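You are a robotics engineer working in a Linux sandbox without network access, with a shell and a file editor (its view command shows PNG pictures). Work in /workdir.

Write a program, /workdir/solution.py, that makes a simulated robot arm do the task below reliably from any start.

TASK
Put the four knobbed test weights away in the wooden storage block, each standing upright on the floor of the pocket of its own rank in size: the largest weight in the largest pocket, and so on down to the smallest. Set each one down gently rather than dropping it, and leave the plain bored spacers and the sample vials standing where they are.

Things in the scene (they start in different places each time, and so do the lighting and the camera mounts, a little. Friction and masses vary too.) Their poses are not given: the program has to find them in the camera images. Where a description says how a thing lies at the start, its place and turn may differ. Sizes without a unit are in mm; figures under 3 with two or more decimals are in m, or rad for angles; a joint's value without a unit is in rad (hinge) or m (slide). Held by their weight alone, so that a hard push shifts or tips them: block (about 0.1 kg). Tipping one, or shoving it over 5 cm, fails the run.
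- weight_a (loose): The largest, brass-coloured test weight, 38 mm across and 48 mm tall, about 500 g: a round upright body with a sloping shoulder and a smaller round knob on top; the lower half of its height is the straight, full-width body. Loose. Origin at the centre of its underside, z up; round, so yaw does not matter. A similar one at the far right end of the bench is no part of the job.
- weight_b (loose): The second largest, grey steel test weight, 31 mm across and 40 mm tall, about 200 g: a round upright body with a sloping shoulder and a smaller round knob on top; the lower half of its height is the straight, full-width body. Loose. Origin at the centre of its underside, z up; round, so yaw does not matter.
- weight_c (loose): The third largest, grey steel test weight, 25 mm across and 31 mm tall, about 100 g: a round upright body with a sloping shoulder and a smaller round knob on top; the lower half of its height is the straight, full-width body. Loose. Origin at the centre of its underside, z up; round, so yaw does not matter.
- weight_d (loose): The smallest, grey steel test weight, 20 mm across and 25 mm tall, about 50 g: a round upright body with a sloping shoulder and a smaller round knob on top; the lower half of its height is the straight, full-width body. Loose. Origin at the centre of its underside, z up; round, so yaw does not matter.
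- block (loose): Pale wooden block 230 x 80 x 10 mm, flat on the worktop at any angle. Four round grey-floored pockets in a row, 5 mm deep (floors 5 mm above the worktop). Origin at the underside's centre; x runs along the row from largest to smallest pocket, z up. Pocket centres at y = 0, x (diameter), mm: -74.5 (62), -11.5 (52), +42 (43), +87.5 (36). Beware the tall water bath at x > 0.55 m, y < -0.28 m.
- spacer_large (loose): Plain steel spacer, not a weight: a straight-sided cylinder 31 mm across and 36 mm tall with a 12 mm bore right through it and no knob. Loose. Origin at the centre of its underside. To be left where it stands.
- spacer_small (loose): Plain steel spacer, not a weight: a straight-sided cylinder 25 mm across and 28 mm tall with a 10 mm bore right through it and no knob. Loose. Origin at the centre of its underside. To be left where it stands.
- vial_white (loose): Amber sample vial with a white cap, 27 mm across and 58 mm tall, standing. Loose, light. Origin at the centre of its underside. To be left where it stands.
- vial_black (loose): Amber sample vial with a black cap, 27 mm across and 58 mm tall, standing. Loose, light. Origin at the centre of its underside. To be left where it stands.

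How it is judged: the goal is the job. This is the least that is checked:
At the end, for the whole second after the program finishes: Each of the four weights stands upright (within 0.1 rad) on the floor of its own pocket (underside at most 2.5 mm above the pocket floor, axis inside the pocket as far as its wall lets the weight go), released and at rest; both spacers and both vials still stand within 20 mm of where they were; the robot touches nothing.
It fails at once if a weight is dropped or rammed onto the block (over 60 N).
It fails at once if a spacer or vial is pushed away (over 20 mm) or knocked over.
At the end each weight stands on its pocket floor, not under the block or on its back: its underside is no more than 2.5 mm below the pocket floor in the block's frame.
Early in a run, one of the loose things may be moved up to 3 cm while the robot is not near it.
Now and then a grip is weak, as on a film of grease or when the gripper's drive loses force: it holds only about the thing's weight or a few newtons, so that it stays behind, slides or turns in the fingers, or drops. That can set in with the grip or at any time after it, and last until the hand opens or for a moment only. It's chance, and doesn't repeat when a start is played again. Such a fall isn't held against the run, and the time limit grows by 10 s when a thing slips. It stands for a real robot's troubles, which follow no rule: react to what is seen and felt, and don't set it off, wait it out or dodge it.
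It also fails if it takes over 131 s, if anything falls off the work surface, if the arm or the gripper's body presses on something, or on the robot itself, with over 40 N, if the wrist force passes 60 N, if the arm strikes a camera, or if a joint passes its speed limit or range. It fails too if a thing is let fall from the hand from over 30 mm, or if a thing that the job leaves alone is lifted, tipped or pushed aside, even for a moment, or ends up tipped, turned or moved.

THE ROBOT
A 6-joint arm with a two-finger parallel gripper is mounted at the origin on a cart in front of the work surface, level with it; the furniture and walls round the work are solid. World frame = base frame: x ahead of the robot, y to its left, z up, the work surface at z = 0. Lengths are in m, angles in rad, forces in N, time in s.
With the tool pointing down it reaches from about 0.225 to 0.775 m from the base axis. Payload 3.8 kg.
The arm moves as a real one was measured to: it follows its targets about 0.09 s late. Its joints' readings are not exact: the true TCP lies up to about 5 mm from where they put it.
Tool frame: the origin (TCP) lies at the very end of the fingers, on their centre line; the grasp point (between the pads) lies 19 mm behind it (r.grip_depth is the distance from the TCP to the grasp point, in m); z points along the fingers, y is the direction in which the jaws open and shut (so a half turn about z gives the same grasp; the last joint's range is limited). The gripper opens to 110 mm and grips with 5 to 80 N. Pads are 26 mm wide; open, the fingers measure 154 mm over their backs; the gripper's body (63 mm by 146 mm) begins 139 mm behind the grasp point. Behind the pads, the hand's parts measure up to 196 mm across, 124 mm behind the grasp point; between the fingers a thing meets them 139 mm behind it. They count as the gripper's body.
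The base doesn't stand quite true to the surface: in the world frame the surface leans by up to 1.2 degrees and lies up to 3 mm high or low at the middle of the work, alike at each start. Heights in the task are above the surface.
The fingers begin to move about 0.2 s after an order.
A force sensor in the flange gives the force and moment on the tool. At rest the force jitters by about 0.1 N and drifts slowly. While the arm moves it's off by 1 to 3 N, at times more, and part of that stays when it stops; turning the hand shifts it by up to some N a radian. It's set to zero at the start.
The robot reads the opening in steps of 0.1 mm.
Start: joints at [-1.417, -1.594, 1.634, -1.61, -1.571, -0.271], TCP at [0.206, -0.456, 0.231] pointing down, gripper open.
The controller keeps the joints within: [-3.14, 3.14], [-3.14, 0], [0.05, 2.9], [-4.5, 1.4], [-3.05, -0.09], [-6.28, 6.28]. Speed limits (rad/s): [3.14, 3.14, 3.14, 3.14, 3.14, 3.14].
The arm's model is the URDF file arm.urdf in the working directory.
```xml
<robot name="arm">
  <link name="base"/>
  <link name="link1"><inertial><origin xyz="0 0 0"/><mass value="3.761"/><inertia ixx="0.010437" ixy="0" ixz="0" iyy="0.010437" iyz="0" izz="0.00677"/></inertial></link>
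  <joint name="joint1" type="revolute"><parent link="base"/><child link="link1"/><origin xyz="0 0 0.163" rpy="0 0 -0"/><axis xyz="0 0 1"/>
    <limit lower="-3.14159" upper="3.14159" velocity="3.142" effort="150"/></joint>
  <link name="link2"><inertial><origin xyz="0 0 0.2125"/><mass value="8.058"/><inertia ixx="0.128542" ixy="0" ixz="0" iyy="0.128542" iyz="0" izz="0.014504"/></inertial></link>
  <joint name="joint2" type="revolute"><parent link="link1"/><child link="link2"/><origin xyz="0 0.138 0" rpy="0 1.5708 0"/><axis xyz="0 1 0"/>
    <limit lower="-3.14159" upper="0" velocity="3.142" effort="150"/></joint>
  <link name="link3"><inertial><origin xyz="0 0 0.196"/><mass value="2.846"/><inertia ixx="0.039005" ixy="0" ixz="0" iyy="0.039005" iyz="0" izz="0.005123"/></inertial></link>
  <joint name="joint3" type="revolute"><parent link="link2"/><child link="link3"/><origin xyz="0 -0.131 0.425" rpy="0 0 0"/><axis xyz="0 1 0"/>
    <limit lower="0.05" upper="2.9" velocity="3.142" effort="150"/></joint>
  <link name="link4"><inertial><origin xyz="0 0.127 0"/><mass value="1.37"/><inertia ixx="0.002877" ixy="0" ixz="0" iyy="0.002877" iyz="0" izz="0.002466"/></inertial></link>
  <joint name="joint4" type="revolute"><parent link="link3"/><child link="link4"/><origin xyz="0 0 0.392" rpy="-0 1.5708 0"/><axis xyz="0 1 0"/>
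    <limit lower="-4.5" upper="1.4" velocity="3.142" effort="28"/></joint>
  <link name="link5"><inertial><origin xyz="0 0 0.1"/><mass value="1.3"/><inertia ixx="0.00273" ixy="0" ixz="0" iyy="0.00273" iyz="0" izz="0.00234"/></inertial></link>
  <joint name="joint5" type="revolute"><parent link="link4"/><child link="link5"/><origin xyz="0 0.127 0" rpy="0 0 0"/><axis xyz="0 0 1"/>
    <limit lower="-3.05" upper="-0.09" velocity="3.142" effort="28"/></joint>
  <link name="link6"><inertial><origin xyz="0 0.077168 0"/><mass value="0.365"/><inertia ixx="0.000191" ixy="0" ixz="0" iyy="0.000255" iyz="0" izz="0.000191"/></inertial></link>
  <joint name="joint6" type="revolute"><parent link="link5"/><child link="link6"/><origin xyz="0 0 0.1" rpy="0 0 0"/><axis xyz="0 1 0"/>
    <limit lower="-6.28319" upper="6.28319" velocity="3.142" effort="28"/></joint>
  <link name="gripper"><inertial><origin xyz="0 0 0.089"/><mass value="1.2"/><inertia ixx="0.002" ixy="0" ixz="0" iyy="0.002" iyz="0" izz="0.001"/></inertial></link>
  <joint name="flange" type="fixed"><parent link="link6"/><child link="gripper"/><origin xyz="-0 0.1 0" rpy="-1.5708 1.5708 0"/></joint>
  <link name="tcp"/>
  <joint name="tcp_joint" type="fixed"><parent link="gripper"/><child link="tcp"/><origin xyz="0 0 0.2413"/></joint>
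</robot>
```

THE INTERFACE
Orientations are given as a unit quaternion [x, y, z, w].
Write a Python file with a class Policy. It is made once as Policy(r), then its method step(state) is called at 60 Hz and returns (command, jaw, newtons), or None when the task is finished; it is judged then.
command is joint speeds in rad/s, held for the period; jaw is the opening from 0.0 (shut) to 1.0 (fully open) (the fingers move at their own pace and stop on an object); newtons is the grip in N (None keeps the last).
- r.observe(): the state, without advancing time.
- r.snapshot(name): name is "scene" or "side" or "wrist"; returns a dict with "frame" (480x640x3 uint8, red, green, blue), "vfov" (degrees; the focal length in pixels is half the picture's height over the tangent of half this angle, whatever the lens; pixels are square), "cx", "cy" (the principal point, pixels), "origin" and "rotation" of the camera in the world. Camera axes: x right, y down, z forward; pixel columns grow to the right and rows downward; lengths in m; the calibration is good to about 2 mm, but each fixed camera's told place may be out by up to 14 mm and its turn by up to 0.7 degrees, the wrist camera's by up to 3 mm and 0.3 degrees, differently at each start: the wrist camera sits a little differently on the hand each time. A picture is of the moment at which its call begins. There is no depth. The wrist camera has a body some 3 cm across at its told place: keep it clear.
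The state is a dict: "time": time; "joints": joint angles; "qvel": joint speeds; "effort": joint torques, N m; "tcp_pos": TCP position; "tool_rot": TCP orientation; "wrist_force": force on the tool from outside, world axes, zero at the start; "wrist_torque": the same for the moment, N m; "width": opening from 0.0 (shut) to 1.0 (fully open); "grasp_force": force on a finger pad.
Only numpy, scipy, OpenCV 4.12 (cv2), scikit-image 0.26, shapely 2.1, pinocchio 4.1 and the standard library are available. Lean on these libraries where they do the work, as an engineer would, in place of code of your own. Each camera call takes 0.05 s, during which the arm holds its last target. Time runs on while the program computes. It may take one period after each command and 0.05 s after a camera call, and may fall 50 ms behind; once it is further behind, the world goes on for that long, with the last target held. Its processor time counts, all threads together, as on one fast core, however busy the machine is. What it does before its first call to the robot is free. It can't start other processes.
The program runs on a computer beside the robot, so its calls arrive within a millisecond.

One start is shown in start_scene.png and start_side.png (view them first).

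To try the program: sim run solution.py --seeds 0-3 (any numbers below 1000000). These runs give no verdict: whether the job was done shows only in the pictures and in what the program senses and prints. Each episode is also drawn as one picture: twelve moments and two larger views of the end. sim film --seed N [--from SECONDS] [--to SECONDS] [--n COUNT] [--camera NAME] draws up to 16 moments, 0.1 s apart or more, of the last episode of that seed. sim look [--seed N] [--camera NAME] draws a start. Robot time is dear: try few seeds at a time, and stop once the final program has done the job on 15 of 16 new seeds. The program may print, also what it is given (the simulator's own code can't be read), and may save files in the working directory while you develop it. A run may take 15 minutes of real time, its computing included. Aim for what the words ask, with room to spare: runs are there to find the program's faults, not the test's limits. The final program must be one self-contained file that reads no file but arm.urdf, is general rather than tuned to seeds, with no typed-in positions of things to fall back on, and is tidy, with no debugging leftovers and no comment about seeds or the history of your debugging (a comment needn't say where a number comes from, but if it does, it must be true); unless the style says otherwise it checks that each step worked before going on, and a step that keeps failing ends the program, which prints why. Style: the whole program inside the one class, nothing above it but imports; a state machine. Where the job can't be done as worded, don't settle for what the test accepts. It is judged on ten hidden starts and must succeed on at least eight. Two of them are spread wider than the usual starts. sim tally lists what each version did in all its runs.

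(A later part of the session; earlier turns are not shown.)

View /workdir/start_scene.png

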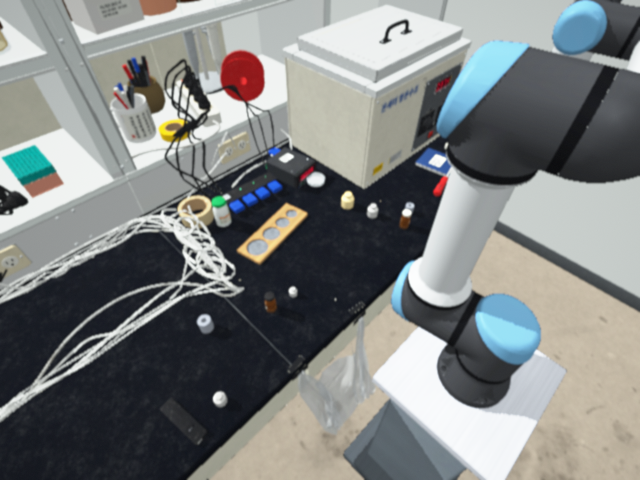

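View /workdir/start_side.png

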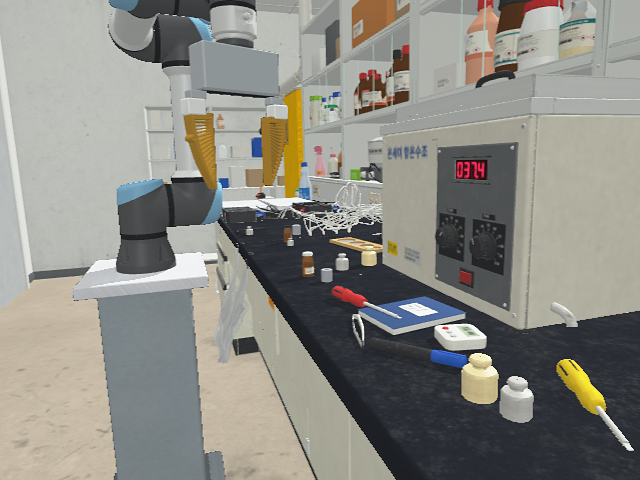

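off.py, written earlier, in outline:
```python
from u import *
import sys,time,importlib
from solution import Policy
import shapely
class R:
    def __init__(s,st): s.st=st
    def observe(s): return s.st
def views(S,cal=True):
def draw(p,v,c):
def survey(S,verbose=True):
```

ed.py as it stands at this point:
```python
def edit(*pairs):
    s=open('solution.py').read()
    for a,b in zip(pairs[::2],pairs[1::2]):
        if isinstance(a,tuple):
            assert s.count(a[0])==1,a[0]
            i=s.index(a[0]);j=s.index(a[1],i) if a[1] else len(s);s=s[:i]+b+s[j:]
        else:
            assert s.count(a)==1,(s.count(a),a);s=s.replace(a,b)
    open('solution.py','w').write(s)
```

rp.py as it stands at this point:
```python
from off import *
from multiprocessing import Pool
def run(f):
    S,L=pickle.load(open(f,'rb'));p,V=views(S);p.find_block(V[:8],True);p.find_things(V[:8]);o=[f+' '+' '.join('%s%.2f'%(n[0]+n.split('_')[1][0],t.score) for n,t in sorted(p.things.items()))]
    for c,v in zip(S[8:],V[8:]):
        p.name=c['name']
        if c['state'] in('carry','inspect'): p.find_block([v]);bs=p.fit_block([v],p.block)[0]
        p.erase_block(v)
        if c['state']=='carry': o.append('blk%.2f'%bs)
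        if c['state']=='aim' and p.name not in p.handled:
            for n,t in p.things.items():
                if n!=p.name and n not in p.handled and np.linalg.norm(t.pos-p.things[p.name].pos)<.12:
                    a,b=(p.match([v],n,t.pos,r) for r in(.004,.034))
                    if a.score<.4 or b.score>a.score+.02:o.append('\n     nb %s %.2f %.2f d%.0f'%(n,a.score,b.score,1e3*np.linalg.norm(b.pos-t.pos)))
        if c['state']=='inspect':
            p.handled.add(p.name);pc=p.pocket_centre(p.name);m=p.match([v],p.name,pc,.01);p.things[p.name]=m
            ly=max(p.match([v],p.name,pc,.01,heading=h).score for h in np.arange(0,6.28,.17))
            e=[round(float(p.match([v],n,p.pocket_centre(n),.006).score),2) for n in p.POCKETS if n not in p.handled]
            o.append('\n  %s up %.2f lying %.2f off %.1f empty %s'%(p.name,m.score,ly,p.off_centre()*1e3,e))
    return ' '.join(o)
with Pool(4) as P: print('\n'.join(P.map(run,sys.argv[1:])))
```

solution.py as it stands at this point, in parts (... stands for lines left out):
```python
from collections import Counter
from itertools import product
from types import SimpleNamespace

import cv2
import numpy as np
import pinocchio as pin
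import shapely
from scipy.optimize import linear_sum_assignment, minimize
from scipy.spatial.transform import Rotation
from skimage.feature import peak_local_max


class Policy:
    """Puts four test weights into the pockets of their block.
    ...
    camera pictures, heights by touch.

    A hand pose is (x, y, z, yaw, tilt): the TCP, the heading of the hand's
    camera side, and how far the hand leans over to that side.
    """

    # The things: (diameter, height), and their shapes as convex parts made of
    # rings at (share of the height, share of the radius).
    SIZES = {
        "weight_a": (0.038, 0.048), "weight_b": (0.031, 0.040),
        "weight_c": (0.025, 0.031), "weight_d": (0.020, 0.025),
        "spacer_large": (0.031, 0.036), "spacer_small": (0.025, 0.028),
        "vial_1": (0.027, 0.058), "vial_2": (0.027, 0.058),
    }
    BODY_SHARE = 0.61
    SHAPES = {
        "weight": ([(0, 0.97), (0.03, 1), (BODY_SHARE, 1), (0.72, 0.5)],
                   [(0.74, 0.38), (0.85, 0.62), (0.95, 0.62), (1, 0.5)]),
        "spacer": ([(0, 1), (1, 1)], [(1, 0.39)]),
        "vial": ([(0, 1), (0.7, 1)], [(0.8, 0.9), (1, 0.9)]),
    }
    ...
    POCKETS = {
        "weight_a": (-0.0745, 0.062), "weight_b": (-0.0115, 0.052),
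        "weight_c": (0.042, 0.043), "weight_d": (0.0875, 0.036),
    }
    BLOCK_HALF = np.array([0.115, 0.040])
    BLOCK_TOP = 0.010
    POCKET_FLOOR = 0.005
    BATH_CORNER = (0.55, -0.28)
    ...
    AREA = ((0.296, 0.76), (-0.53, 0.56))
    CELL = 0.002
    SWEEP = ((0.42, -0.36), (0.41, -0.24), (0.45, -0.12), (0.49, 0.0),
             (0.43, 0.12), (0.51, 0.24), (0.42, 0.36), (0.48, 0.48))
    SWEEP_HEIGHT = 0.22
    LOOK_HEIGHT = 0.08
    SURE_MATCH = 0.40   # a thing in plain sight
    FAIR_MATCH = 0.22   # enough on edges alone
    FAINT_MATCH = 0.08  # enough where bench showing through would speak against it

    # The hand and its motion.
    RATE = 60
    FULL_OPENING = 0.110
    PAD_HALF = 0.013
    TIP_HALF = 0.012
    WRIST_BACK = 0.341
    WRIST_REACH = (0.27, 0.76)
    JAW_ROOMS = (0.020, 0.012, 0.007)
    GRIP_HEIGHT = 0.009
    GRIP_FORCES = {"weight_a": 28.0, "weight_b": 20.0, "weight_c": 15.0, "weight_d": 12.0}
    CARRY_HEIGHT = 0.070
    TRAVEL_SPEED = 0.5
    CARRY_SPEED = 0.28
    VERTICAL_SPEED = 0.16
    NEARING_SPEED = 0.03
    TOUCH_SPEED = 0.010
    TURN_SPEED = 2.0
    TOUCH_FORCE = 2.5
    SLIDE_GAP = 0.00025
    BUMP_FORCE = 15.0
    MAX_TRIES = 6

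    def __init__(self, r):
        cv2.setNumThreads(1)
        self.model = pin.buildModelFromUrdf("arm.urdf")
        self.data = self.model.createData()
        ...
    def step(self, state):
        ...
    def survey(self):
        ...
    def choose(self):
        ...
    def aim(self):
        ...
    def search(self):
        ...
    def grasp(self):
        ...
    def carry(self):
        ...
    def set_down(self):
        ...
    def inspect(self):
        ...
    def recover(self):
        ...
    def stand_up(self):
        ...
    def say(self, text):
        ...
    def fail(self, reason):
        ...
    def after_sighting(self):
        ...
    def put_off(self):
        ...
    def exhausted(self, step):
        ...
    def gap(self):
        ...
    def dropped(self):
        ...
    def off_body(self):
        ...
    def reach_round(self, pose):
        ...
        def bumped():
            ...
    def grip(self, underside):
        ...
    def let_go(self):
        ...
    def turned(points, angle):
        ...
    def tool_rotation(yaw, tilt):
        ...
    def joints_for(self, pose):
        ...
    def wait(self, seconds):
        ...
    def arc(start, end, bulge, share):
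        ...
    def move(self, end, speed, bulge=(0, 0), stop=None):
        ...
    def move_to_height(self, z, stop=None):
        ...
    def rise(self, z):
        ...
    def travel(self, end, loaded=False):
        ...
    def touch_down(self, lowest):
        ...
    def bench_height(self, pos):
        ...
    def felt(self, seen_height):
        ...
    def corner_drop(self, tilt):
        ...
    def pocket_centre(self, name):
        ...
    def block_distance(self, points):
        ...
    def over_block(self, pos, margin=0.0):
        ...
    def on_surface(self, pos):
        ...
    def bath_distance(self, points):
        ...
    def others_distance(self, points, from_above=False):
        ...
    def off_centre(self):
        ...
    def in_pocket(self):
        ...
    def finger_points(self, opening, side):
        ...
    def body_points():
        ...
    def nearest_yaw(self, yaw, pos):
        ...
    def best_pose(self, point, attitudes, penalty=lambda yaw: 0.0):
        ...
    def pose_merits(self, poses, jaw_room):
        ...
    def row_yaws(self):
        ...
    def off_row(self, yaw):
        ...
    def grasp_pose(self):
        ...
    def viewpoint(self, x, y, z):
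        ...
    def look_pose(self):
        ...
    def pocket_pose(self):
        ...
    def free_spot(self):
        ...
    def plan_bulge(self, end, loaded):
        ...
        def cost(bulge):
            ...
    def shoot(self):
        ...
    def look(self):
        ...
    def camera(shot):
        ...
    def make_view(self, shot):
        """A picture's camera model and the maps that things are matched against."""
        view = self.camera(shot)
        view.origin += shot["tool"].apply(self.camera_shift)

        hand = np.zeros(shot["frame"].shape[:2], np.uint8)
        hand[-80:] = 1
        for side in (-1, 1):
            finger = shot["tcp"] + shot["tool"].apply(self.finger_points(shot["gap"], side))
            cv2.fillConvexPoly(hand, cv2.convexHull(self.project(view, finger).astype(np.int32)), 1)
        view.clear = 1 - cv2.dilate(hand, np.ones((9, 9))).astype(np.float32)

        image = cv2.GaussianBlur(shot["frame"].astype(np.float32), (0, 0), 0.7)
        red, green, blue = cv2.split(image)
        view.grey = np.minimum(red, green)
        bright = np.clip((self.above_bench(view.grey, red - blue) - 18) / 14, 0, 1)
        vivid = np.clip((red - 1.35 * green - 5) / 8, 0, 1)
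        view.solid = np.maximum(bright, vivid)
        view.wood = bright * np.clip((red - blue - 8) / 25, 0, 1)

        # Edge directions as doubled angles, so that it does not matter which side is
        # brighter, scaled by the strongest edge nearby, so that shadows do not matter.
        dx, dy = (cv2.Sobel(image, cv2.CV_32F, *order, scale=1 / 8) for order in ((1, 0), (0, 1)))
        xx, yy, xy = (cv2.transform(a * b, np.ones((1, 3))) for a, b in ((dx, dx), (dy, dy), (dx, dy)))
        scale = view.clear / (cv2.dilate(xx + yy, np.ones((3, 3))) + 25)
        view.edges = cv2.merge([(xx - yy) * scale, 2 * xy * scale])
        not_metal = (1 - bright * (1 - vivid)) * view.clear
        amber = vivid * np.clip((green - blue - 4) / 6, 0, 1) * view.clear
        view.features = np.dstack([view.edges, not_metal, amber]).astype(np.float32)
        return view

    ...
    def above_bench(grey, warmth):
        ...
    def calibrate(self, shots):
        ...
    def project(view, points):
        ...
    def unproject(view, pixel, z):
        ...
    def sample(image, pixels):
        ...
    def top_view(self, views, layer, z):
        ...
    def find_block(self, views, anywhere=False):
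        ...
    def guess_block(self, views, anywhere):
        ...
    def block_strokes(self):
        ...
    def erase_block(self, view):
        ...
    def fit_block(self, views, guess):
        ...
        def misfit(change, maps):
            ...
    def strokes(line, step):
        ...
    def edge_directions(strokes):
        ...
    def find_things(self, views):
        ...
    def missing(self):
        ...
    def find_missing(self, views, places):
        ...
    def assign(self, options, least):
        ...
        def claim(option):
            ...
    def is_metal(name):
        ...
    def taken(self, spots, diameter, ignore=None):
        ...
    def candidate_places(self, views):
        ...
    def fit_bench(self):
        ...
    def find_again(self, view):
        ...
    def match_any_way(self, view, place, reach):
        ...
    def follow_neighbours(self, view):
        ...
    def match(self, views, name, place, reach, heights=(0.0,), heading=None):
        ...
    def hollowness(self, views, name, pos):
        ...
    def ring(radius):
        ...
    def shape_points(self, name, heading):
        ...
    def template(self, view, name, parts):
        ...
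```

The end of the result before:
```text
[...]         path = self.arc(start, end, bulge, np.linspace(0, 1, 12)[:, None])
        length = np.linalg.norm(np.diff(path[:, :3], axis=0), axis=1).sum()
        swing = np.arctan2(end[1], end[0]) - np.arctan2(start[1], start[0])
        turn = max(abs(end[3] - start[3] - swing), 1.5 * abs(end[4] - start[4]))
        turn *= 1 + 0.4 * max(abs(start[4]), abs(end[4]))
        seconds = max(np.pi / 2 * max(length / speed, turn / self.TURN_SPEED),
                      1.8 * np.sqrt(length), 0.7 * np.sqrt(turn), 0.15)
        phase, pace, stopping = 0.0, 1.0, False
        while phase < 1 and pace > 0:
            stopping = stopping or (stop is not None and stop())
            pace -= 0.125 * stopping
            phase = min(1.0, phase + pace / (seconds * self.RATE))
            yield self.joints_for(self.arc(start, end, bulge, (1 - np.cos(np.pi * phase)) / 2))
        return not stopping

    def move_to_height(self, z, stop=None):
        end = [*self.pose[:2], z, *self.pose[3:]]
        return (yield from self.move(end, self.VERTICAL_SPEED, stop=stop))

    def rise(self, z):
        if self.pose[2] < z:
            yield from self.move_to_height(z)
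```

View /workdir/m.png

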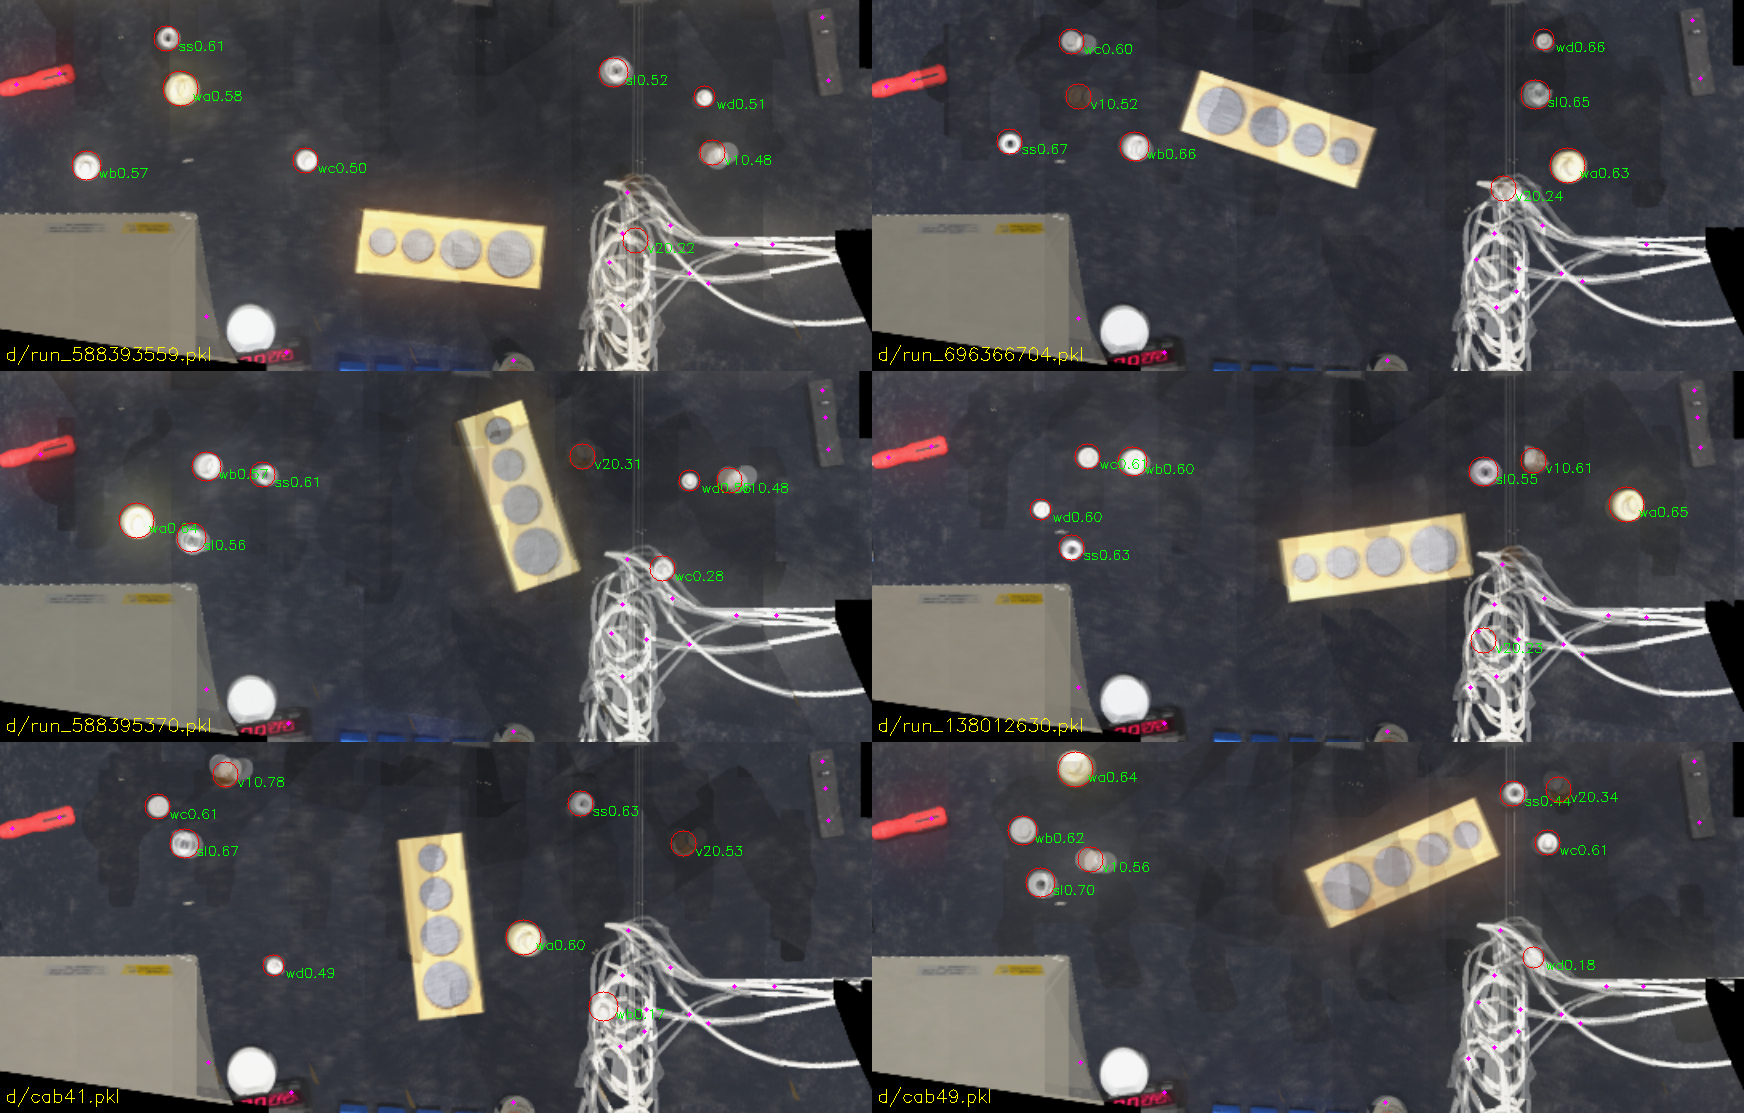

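```bash
cd /workdir; python3 -c "
from off import *
rows=[]
for f in ['d/run_588393559.pkl','d/run_138012630.pkl','d/run_696366704.pkl']:
    S,L=pickle.load(open(f,'rb'));S=S[:8];p,V=views(S);r=[]
    for i in (4,5,6):
        a=cv2.getRectSubPix(S[i]['frame'][...,::-1].copy(),(170,170),p.project(V[i],np.array([.56,.25,.01])).tolist());b=cv2.GaussianBlur(a.astype('f4'),(0,0),.7)
        d=np.clip(np.dstack([b[...,0]*0,b[...,1]-b[...,0],b[...,2]-b[...,1]])*10,0,255).astype('u1')
        r+=[cv2.resize(x,(330,330),interpolation=2) for x in (a,d)]
    rows.append(np.hstack(r))
cv2.imwrite('m.png',np.vstack(rows))"
```

View /workdir/m.png

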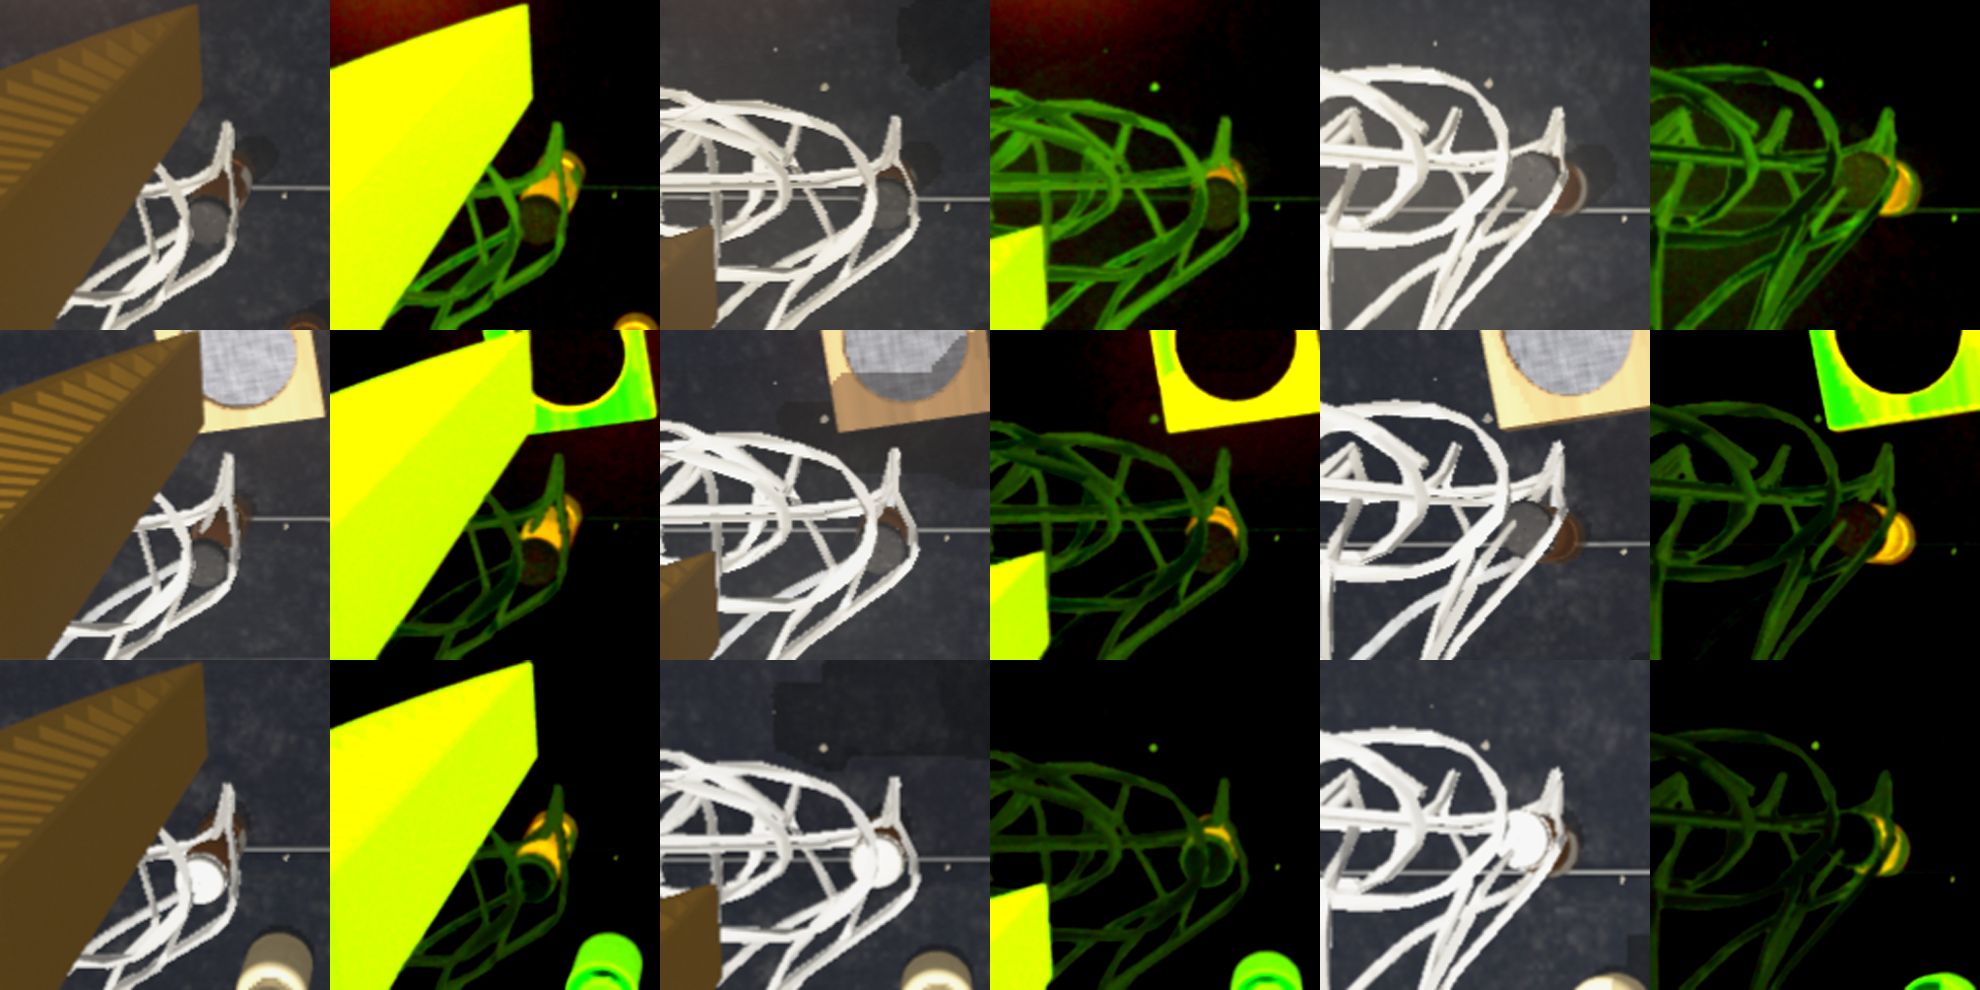

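```bash
cd /workdir; export OMP_NUM_THREADS=1; python3 - <<'E'
from ed import edit
edit("        amber = vivid * np.clip((green - blue - 4) / 6, 0, 1) * view.clear\n","",
"not_metal, amber])","not_metal, amber * view.clear])",
"        view.solid = np.maximum(bright, vivid)\n",'''        hue = cv2.cvtColor(image, cv2.COLOR_RGB2HSV)[..., 0]
        amber = (np.abs(hue - 23) < 10) * np.clip((0.88 * red - blue - 14) / 8, 0, 1)
        view.solid = np.maximum(bright, np.maximum(vivid, amber))
''',
"import linear_sum_assignment, minimize","import minimize",
"    # Seeing.\n","    # Seeing: the part of the bench that is searched, its grid, and the camera's stops.\n",
"    # rings at (share of the height, share of the radius).\n","    # rings at (share of the height, share of the radius). A spacer's second part\n    # is the mouth of its bore. The two vials need not be told apart.\n",
"    PAD_HALF = 0.013\n    TIP_HALF = 0.012\n    WRIST_BACK = 0.341\n    WRIST_REACH = (0.27, 0.76)\n    JAW_ROOMS = (0.020, 0.012, 0.007)\n    GRIP_HEIGHT = 0.009\n",
'''    PAD_HALF = 0.013                   # half a finger's width
    TIP_HALF = 0.012                   # the same at its very end
    WRIST_BACK = 0.341                 # from the TCP to the wrist's centre
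    WRIST_REACH = (0.27, 0.76)         # from the base axis to the wrist's centre
    JAW_ROOMS = (0.020, 0.012, 0.007)  # opening beyond a weight's diameter
    GRIP_HEIGHT = 0.009                # fingertips above a weight's underside
''',
"    CARRY_HEIGHT = 0.070\n","    CARRY_HEIGHT = 0.070               # clears the vials\n",
"    SLIDE_GAP = 0.00025\n","    SLIDE_GAP = 0.00025                # change of opening that tells of a slide\n")
E
python3 off.py d/run_588393559.pkl d/run_696366704.pkl d/run_588395370.pkl d/run_138012630.pkl d/cab93.pkl d/cab49.pkl d/cab66.pkl d/sv_16624561.pkl >/dev/null; python3 rp.py d/run_5* d/run_6* d/run_7* d/run_188* d/run_189* | grep "^d/\|nb v" | cut -c1-90
```

View /workdir/m.png

```text
d/run_588381756.pkl sl0.60 ss0.62 v10.96 v20.90 wa0.66 wb0.37 wc0.64 wd0.60 blk0.62 
d/run_588393559.pkl sl0.52 ss0.61 v10.88 v20.41 wa0.58 wb0.57 wc0.50 wd0.51 blk0.58 
d/run_588395370.pkl sl0.56 ss0.61 v10.80 v20.66 wa0.64 wb0.57 wc0.28 wd0.55 blk0.59 
d/run_588426653.pkl sl0.71 ss0.75 v11.05 v20.92 wa0.42 wb0.63 wc0.60 wd0.68 
     nb vial_1 0.77 0.79 d5 blk0.58 
d/run_694231117.pkl sl0.58 ss0.61 v10.92 v20.86 wa0.70 wb0.58 wc0.63 wd0.54 blk0.62 
d/run_696366704.pkl sl0.65 ss0.67 v10.80 v20.34 wa0.63 wb0.66 wc0.60 wd0.66 
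     nb vial_2 0.41 0.44 d5 
d/run_707340278.pkl sl0.54 ss0.58 v10.95 v20.77 wa0.60 wb0.65 wc0.56 wd0.56 blk0.62 
d/run_721813934.pkl sl0.61 ss0.65 v11.00 v20.77 wa0.72 wb0.67 wc0.58 wd0.55 blk0.60 
     nb vial_2 0.00 0.00 d48 blk0.66 
d/run_18835167.pkl sl0.66 ss0.62 v10.94 v20.90 wa0.67 wb0.62 wc0.63 wd0.61 blk0.57 
     nb vial_1 0.00 0.00 d48 
d/run_18836860.pkl sl0.66 ss0.60 v11.01 v20.82 wa0.60 wb0.18 wc0.62 wd0.49 blk0.53 
     nb vial_1 0.00 0.00 d48 blk0.55 
d/run_18880870.pkl sl0.53 ss0.55 v10.94 v20.84 wa0.53 wb0.57 wc0.53 wd0.54 blk0.51 
d/run_18898361.pkl sl0.70 ss0.46 v10.84 v20.71 wa0.64 wb0.64 wc0.62 wd0.18 
     nb vial_1 0.00 0.00 d48 blk0.57 
d/run_18918089.pkl sl0.71 ss0.64 v10.98 v20.85 wa0.68 wb0.38 wc0.64 wd0.62 blk0.60 
d/run_18925791.pkl sl0.61 ss0.58 v11.01 v20.89 wa0.33 wb0.69 wc0.62 wd0.61 blk0.60 
d/run_18972712.pkl sl0.64 ss0.60 v11.05 v20.92 wa0.67 wb0.35 wc0.59 wd0.58 blk0.55 
d/run_18992881.pkl sl0.76 ss0.66 v10.93 v20.82 wa0.61 wb0.60 wc0.58 wd0.62 
     nb vial_1 0.00 0.00 d48 blk0.64
```

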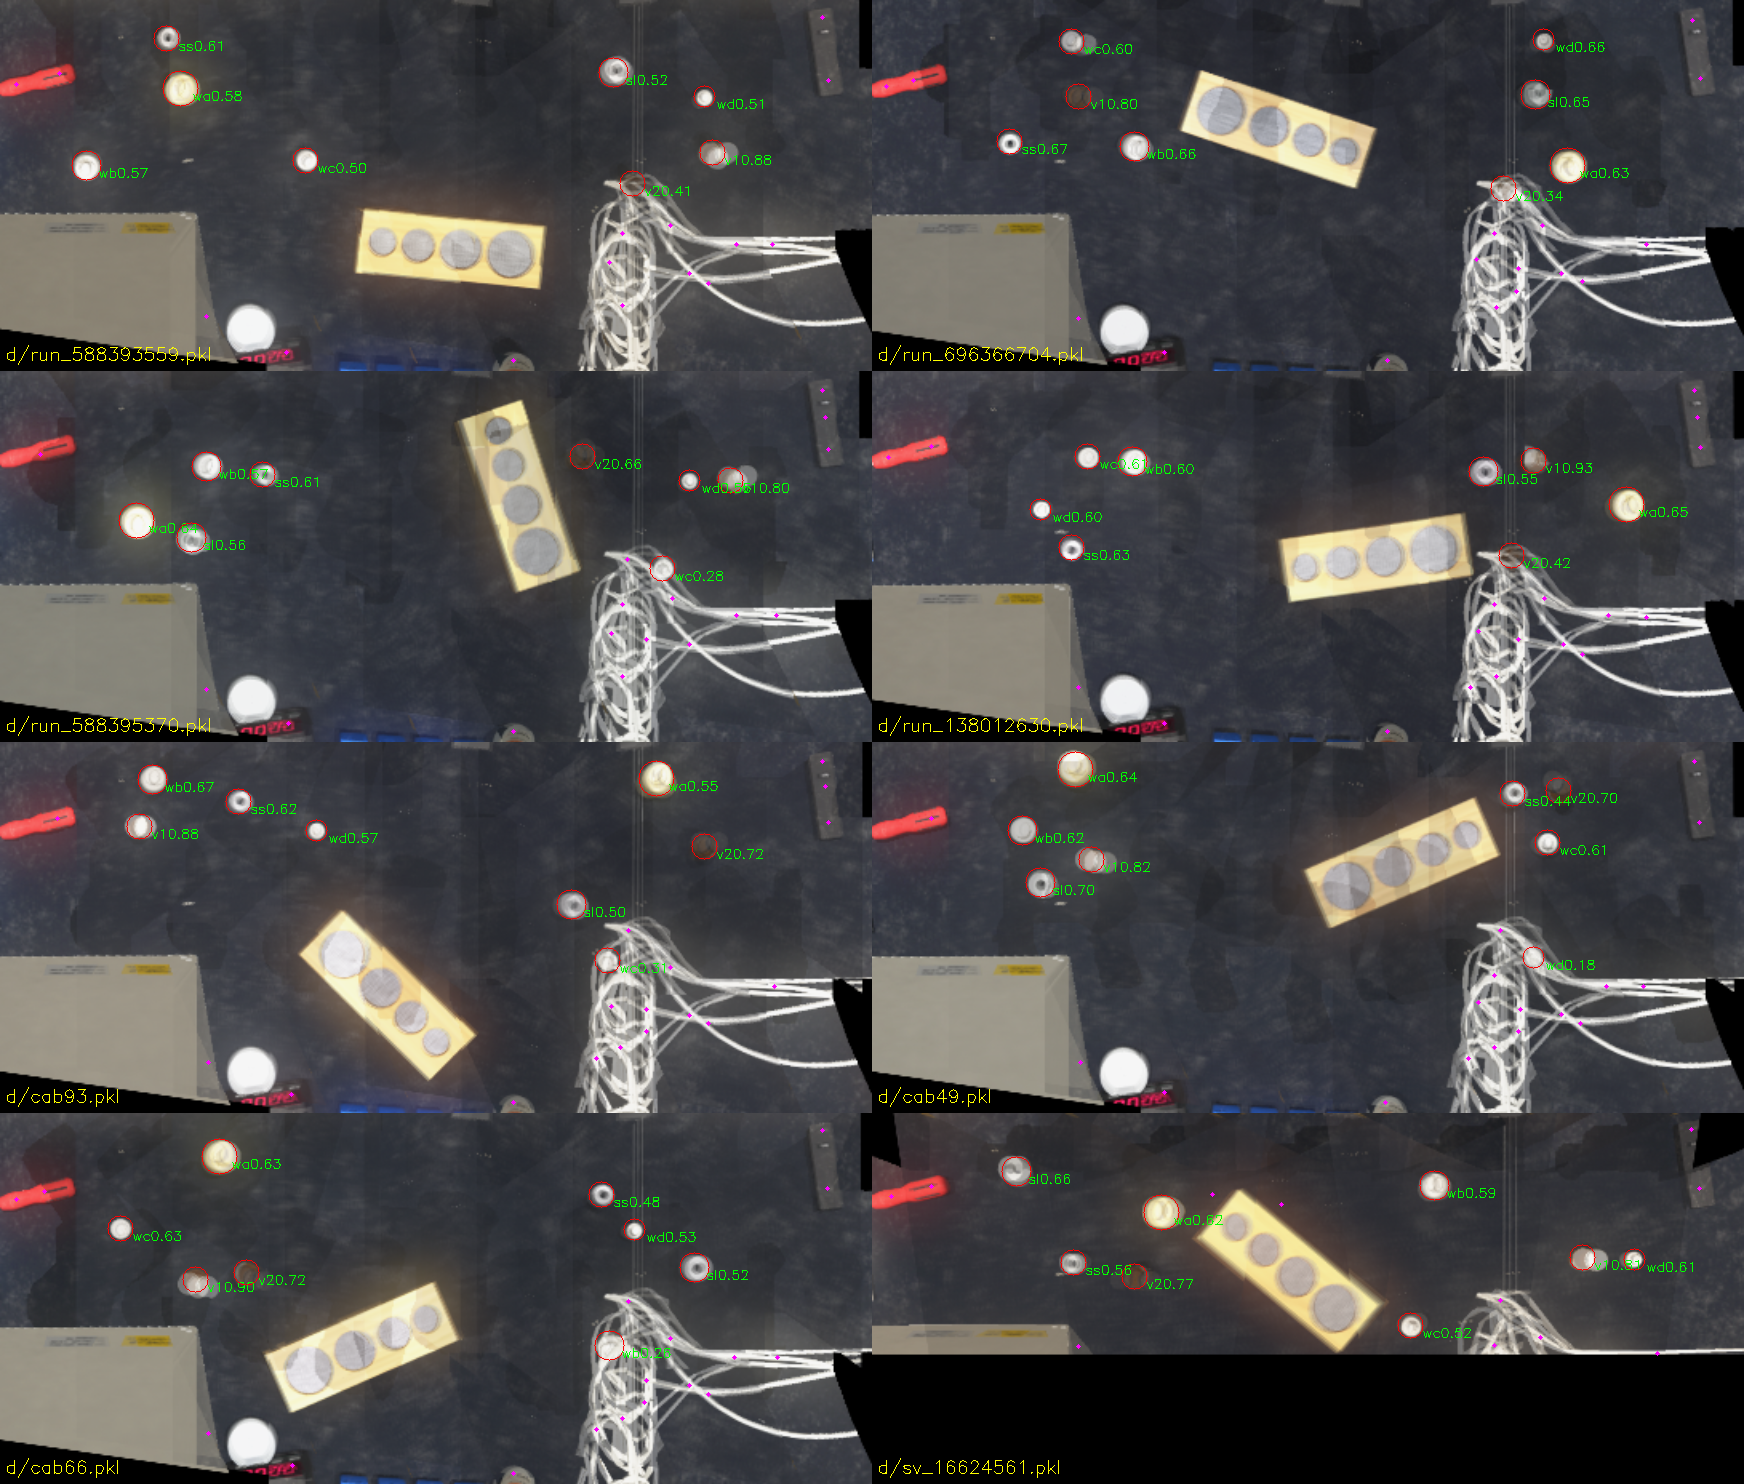

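```bash
cd /workdir; python3 - <<'E'
from ed import edit
edit("np.maximum(vivid, amber))","np.maximum(vivid, 0.6 * amber))")
E
md5sum solution.py; sim run solution.py --seeds 2000-2007 > f1.txt; grep -v "printed\|drawn" f1.txt
```

```text
b3c480d7e3de2b3689ee5041fe4e9518  solution.py
seed 2000: ran (87.18 s, 5.29 s of it while the program computed)
  peaks (forces smoothed over 0.04 s; joint_speed as a share of its limit): {'wrist_N': 18.92, 'joint_speed': 0.64}
    [ 12.6 s] weight_a is not plainly seen: looking from several sides
    [ 24.6 s] weight_a slipped from the fingers
    [ 25.8 s] weight_a is not plainly seen: looking from several sides
    [ 47.5 s] weight_a stands 0.7 mm from its pocket's centre
    [ 59.6 s] weight_b stands 1.4 mm from its pocket's centre
    [ 71.7 s] weight_c stands 0.2 mm from its pocket's centre
    [ 85.7 s] weight_d stands 2.4 mm from its pocket's centre
    [ 85.9 s] all four weights stand in their pockets
seed 2001: ran (63.19 s, 2.92 s of it while the program computed)
  peaks (forces smoothed over 0.04 s; joint_speed as a share of its limit): {'wrist_N': 9.28, 'joint_speed': 0.63}
    [ 24.8 s] weight_a stands 0.9 mm from its pocket's centre
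    [ 35.6 s] weight_b has shifted in the fingers
    [ 37.2 s] weight_b stands 0.4 mm from its pocket's centre
    [ 49.2 s] weight_c stands 0.5 mm from its pocket's centre
    [ 61.8 s] weight_d stands 1.0 mm from its pocket's centre
    [ 61.9 s] all four weights stand in their pockets
seed 2002: ran (73.88 s, 3.47 s of it while the program computed)
  peaks (forces smoothed over 0.04 s; joint_speed as a share of its limit): {'wrist_N': 10.11, 'joint_speed': 0.58}
    [ 16.0 s] weight_a slipped from the fingers
    [ 29.7 s] weight_a stands 1.0 mm from its pocket's centre
    [ 31.1 s] weight_b is not plainly seen: looking from several sides
    [ 45.3 s] weight_b has shifted in the fingers
    [ 46.9 s] weight_b stands 1.1 mm from its pocket's centre
    [ 59.1 s] weight_c stands 1.2 mm from its pocket's centre
    [ 72.4 s] weight_d stands 1.8 mm from its pocket's centre
    [ 72.6 s] all four weights stand in their pockets
seed 2003: stopped at 131.01 s: out of time (131.01 s, 22.28 s of it while the program computed)
  peaks (forces smoothed over 0.04 s; joint_speed as a share of its limit): {'wrist_N': 9.51, 'joint_speed': 0.64}
    [ 21.5 s] weight_a is not seen standing in its pocket
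    [ 22.2 s] weight_a is not plainly seen: looking from several sides
    [ 56.8 s] weight_b is not seen standing in its pocket
    [ 57.8 s] weight_b stands 1.6 mm from its pocket's centre
    [ 70.5 s] weight_c stands 1.3 mm from its pocket's centre
    [ 83.5 s] weight_d stands 0.8 mm from its pocket's centre
    [ 83.6 s] weight_a was not seen
    [ 96.1 s] weight_a was not seen
    [105.6 s] weight_a was not seen
    [115.0 s] weight_a was not seen
    [124.5 s] weight_a was not seen
seed 2004: ran (68.88 s, 2.89 s of it while the program computed)
  peaks (forces smoothed over 0.04 s; joint_speed as a share of its limit): {'wrist_N': 10.01, 'joint_speed': 0.65}
    [ 23.6 s] weight_a stands 0.7 mm from its pocket's centre
    [ 36.3 s] weight_b stands 0.9 mm from its pocket's centre
    [ 41.1 s] weight_c slipped from the fingers
    [ 53.1 s] weight_c stands 1.0 mm from its pocket's centre
    [ 67.4 s] weight_d stands 3.8 mm from its pocket's centre
    [ 67.6 s] all four weights stand in their pockets
seed 2005: ran (79.28 s, 4.65 s of it while the program computed)
  peaks (forces smoothed over 0.04 s; joint_speed as a share of its limit): {'wrist_N': 10.19, 'joint_speed': 0.63}
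    [ 15.0 s] weight_a slipped from the fingers
    [ 28.8 s] weight_a stands 1.1 mm from its pocket's centre
    [ 41.6 s] weight_b stands 0.5 mm from its pocket's centre
    [ 52.8 s] weight_d has shifted in the fingers
    [ 54.3 s] weight_d stands 0.9 mm from its pocket's centre
    [ 54.5 s] weight_c was not seen
    [ 77.8 s] weight_c stands 0.6 mm from its pocket's centre
    [ 78.0 s] all four weights stand in their pockets
seed 2006: ran (63.48 s, 2.02 s of it while the program computed)
  peaks (forces smoothed over 0.04 s; joint_speed as a share of its limit): {'wrist_N': 10.49, 'joint_speed': 0.7}
    [ 24.8 s] weight_a stands 0.9 mm from its pocket's centre
    [ 37.5 s] weight_b stands 0.8 mm from its pocket's centre
    [ 49.5 s] weight_c stands 0.6 mm from its pocket's centre
    [ 62.0 s] weight_d stands 0.3 mm from its pocket's centre
    [ 62.2 s] all four weights stand in their pockets
seed 2007: ran (67.21 s, 2.62 s of it while the program computed)
  peaks (forces smoothed over 0.04 s; joint_speed as a share of its limit): {'wrist_N': 12.27, 'joint_speed': 0.59}
    [ 16.0 s] weight_a slipped from the fingers
    [ 28.5 s] weight_a stands 1.0 mm from its pocket's centre
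    [ 41.6 s] weight_b stands 0.8 mm from its pocket's centre
    [ 53.2 s] weight_c stands 0.8 mm from its pocket's centre
    [ 65.7 s] weight_d stands 1.5 mm from its pocket's centre
    [ 65.9 s] all four weights stand in their pockets
8 run
```

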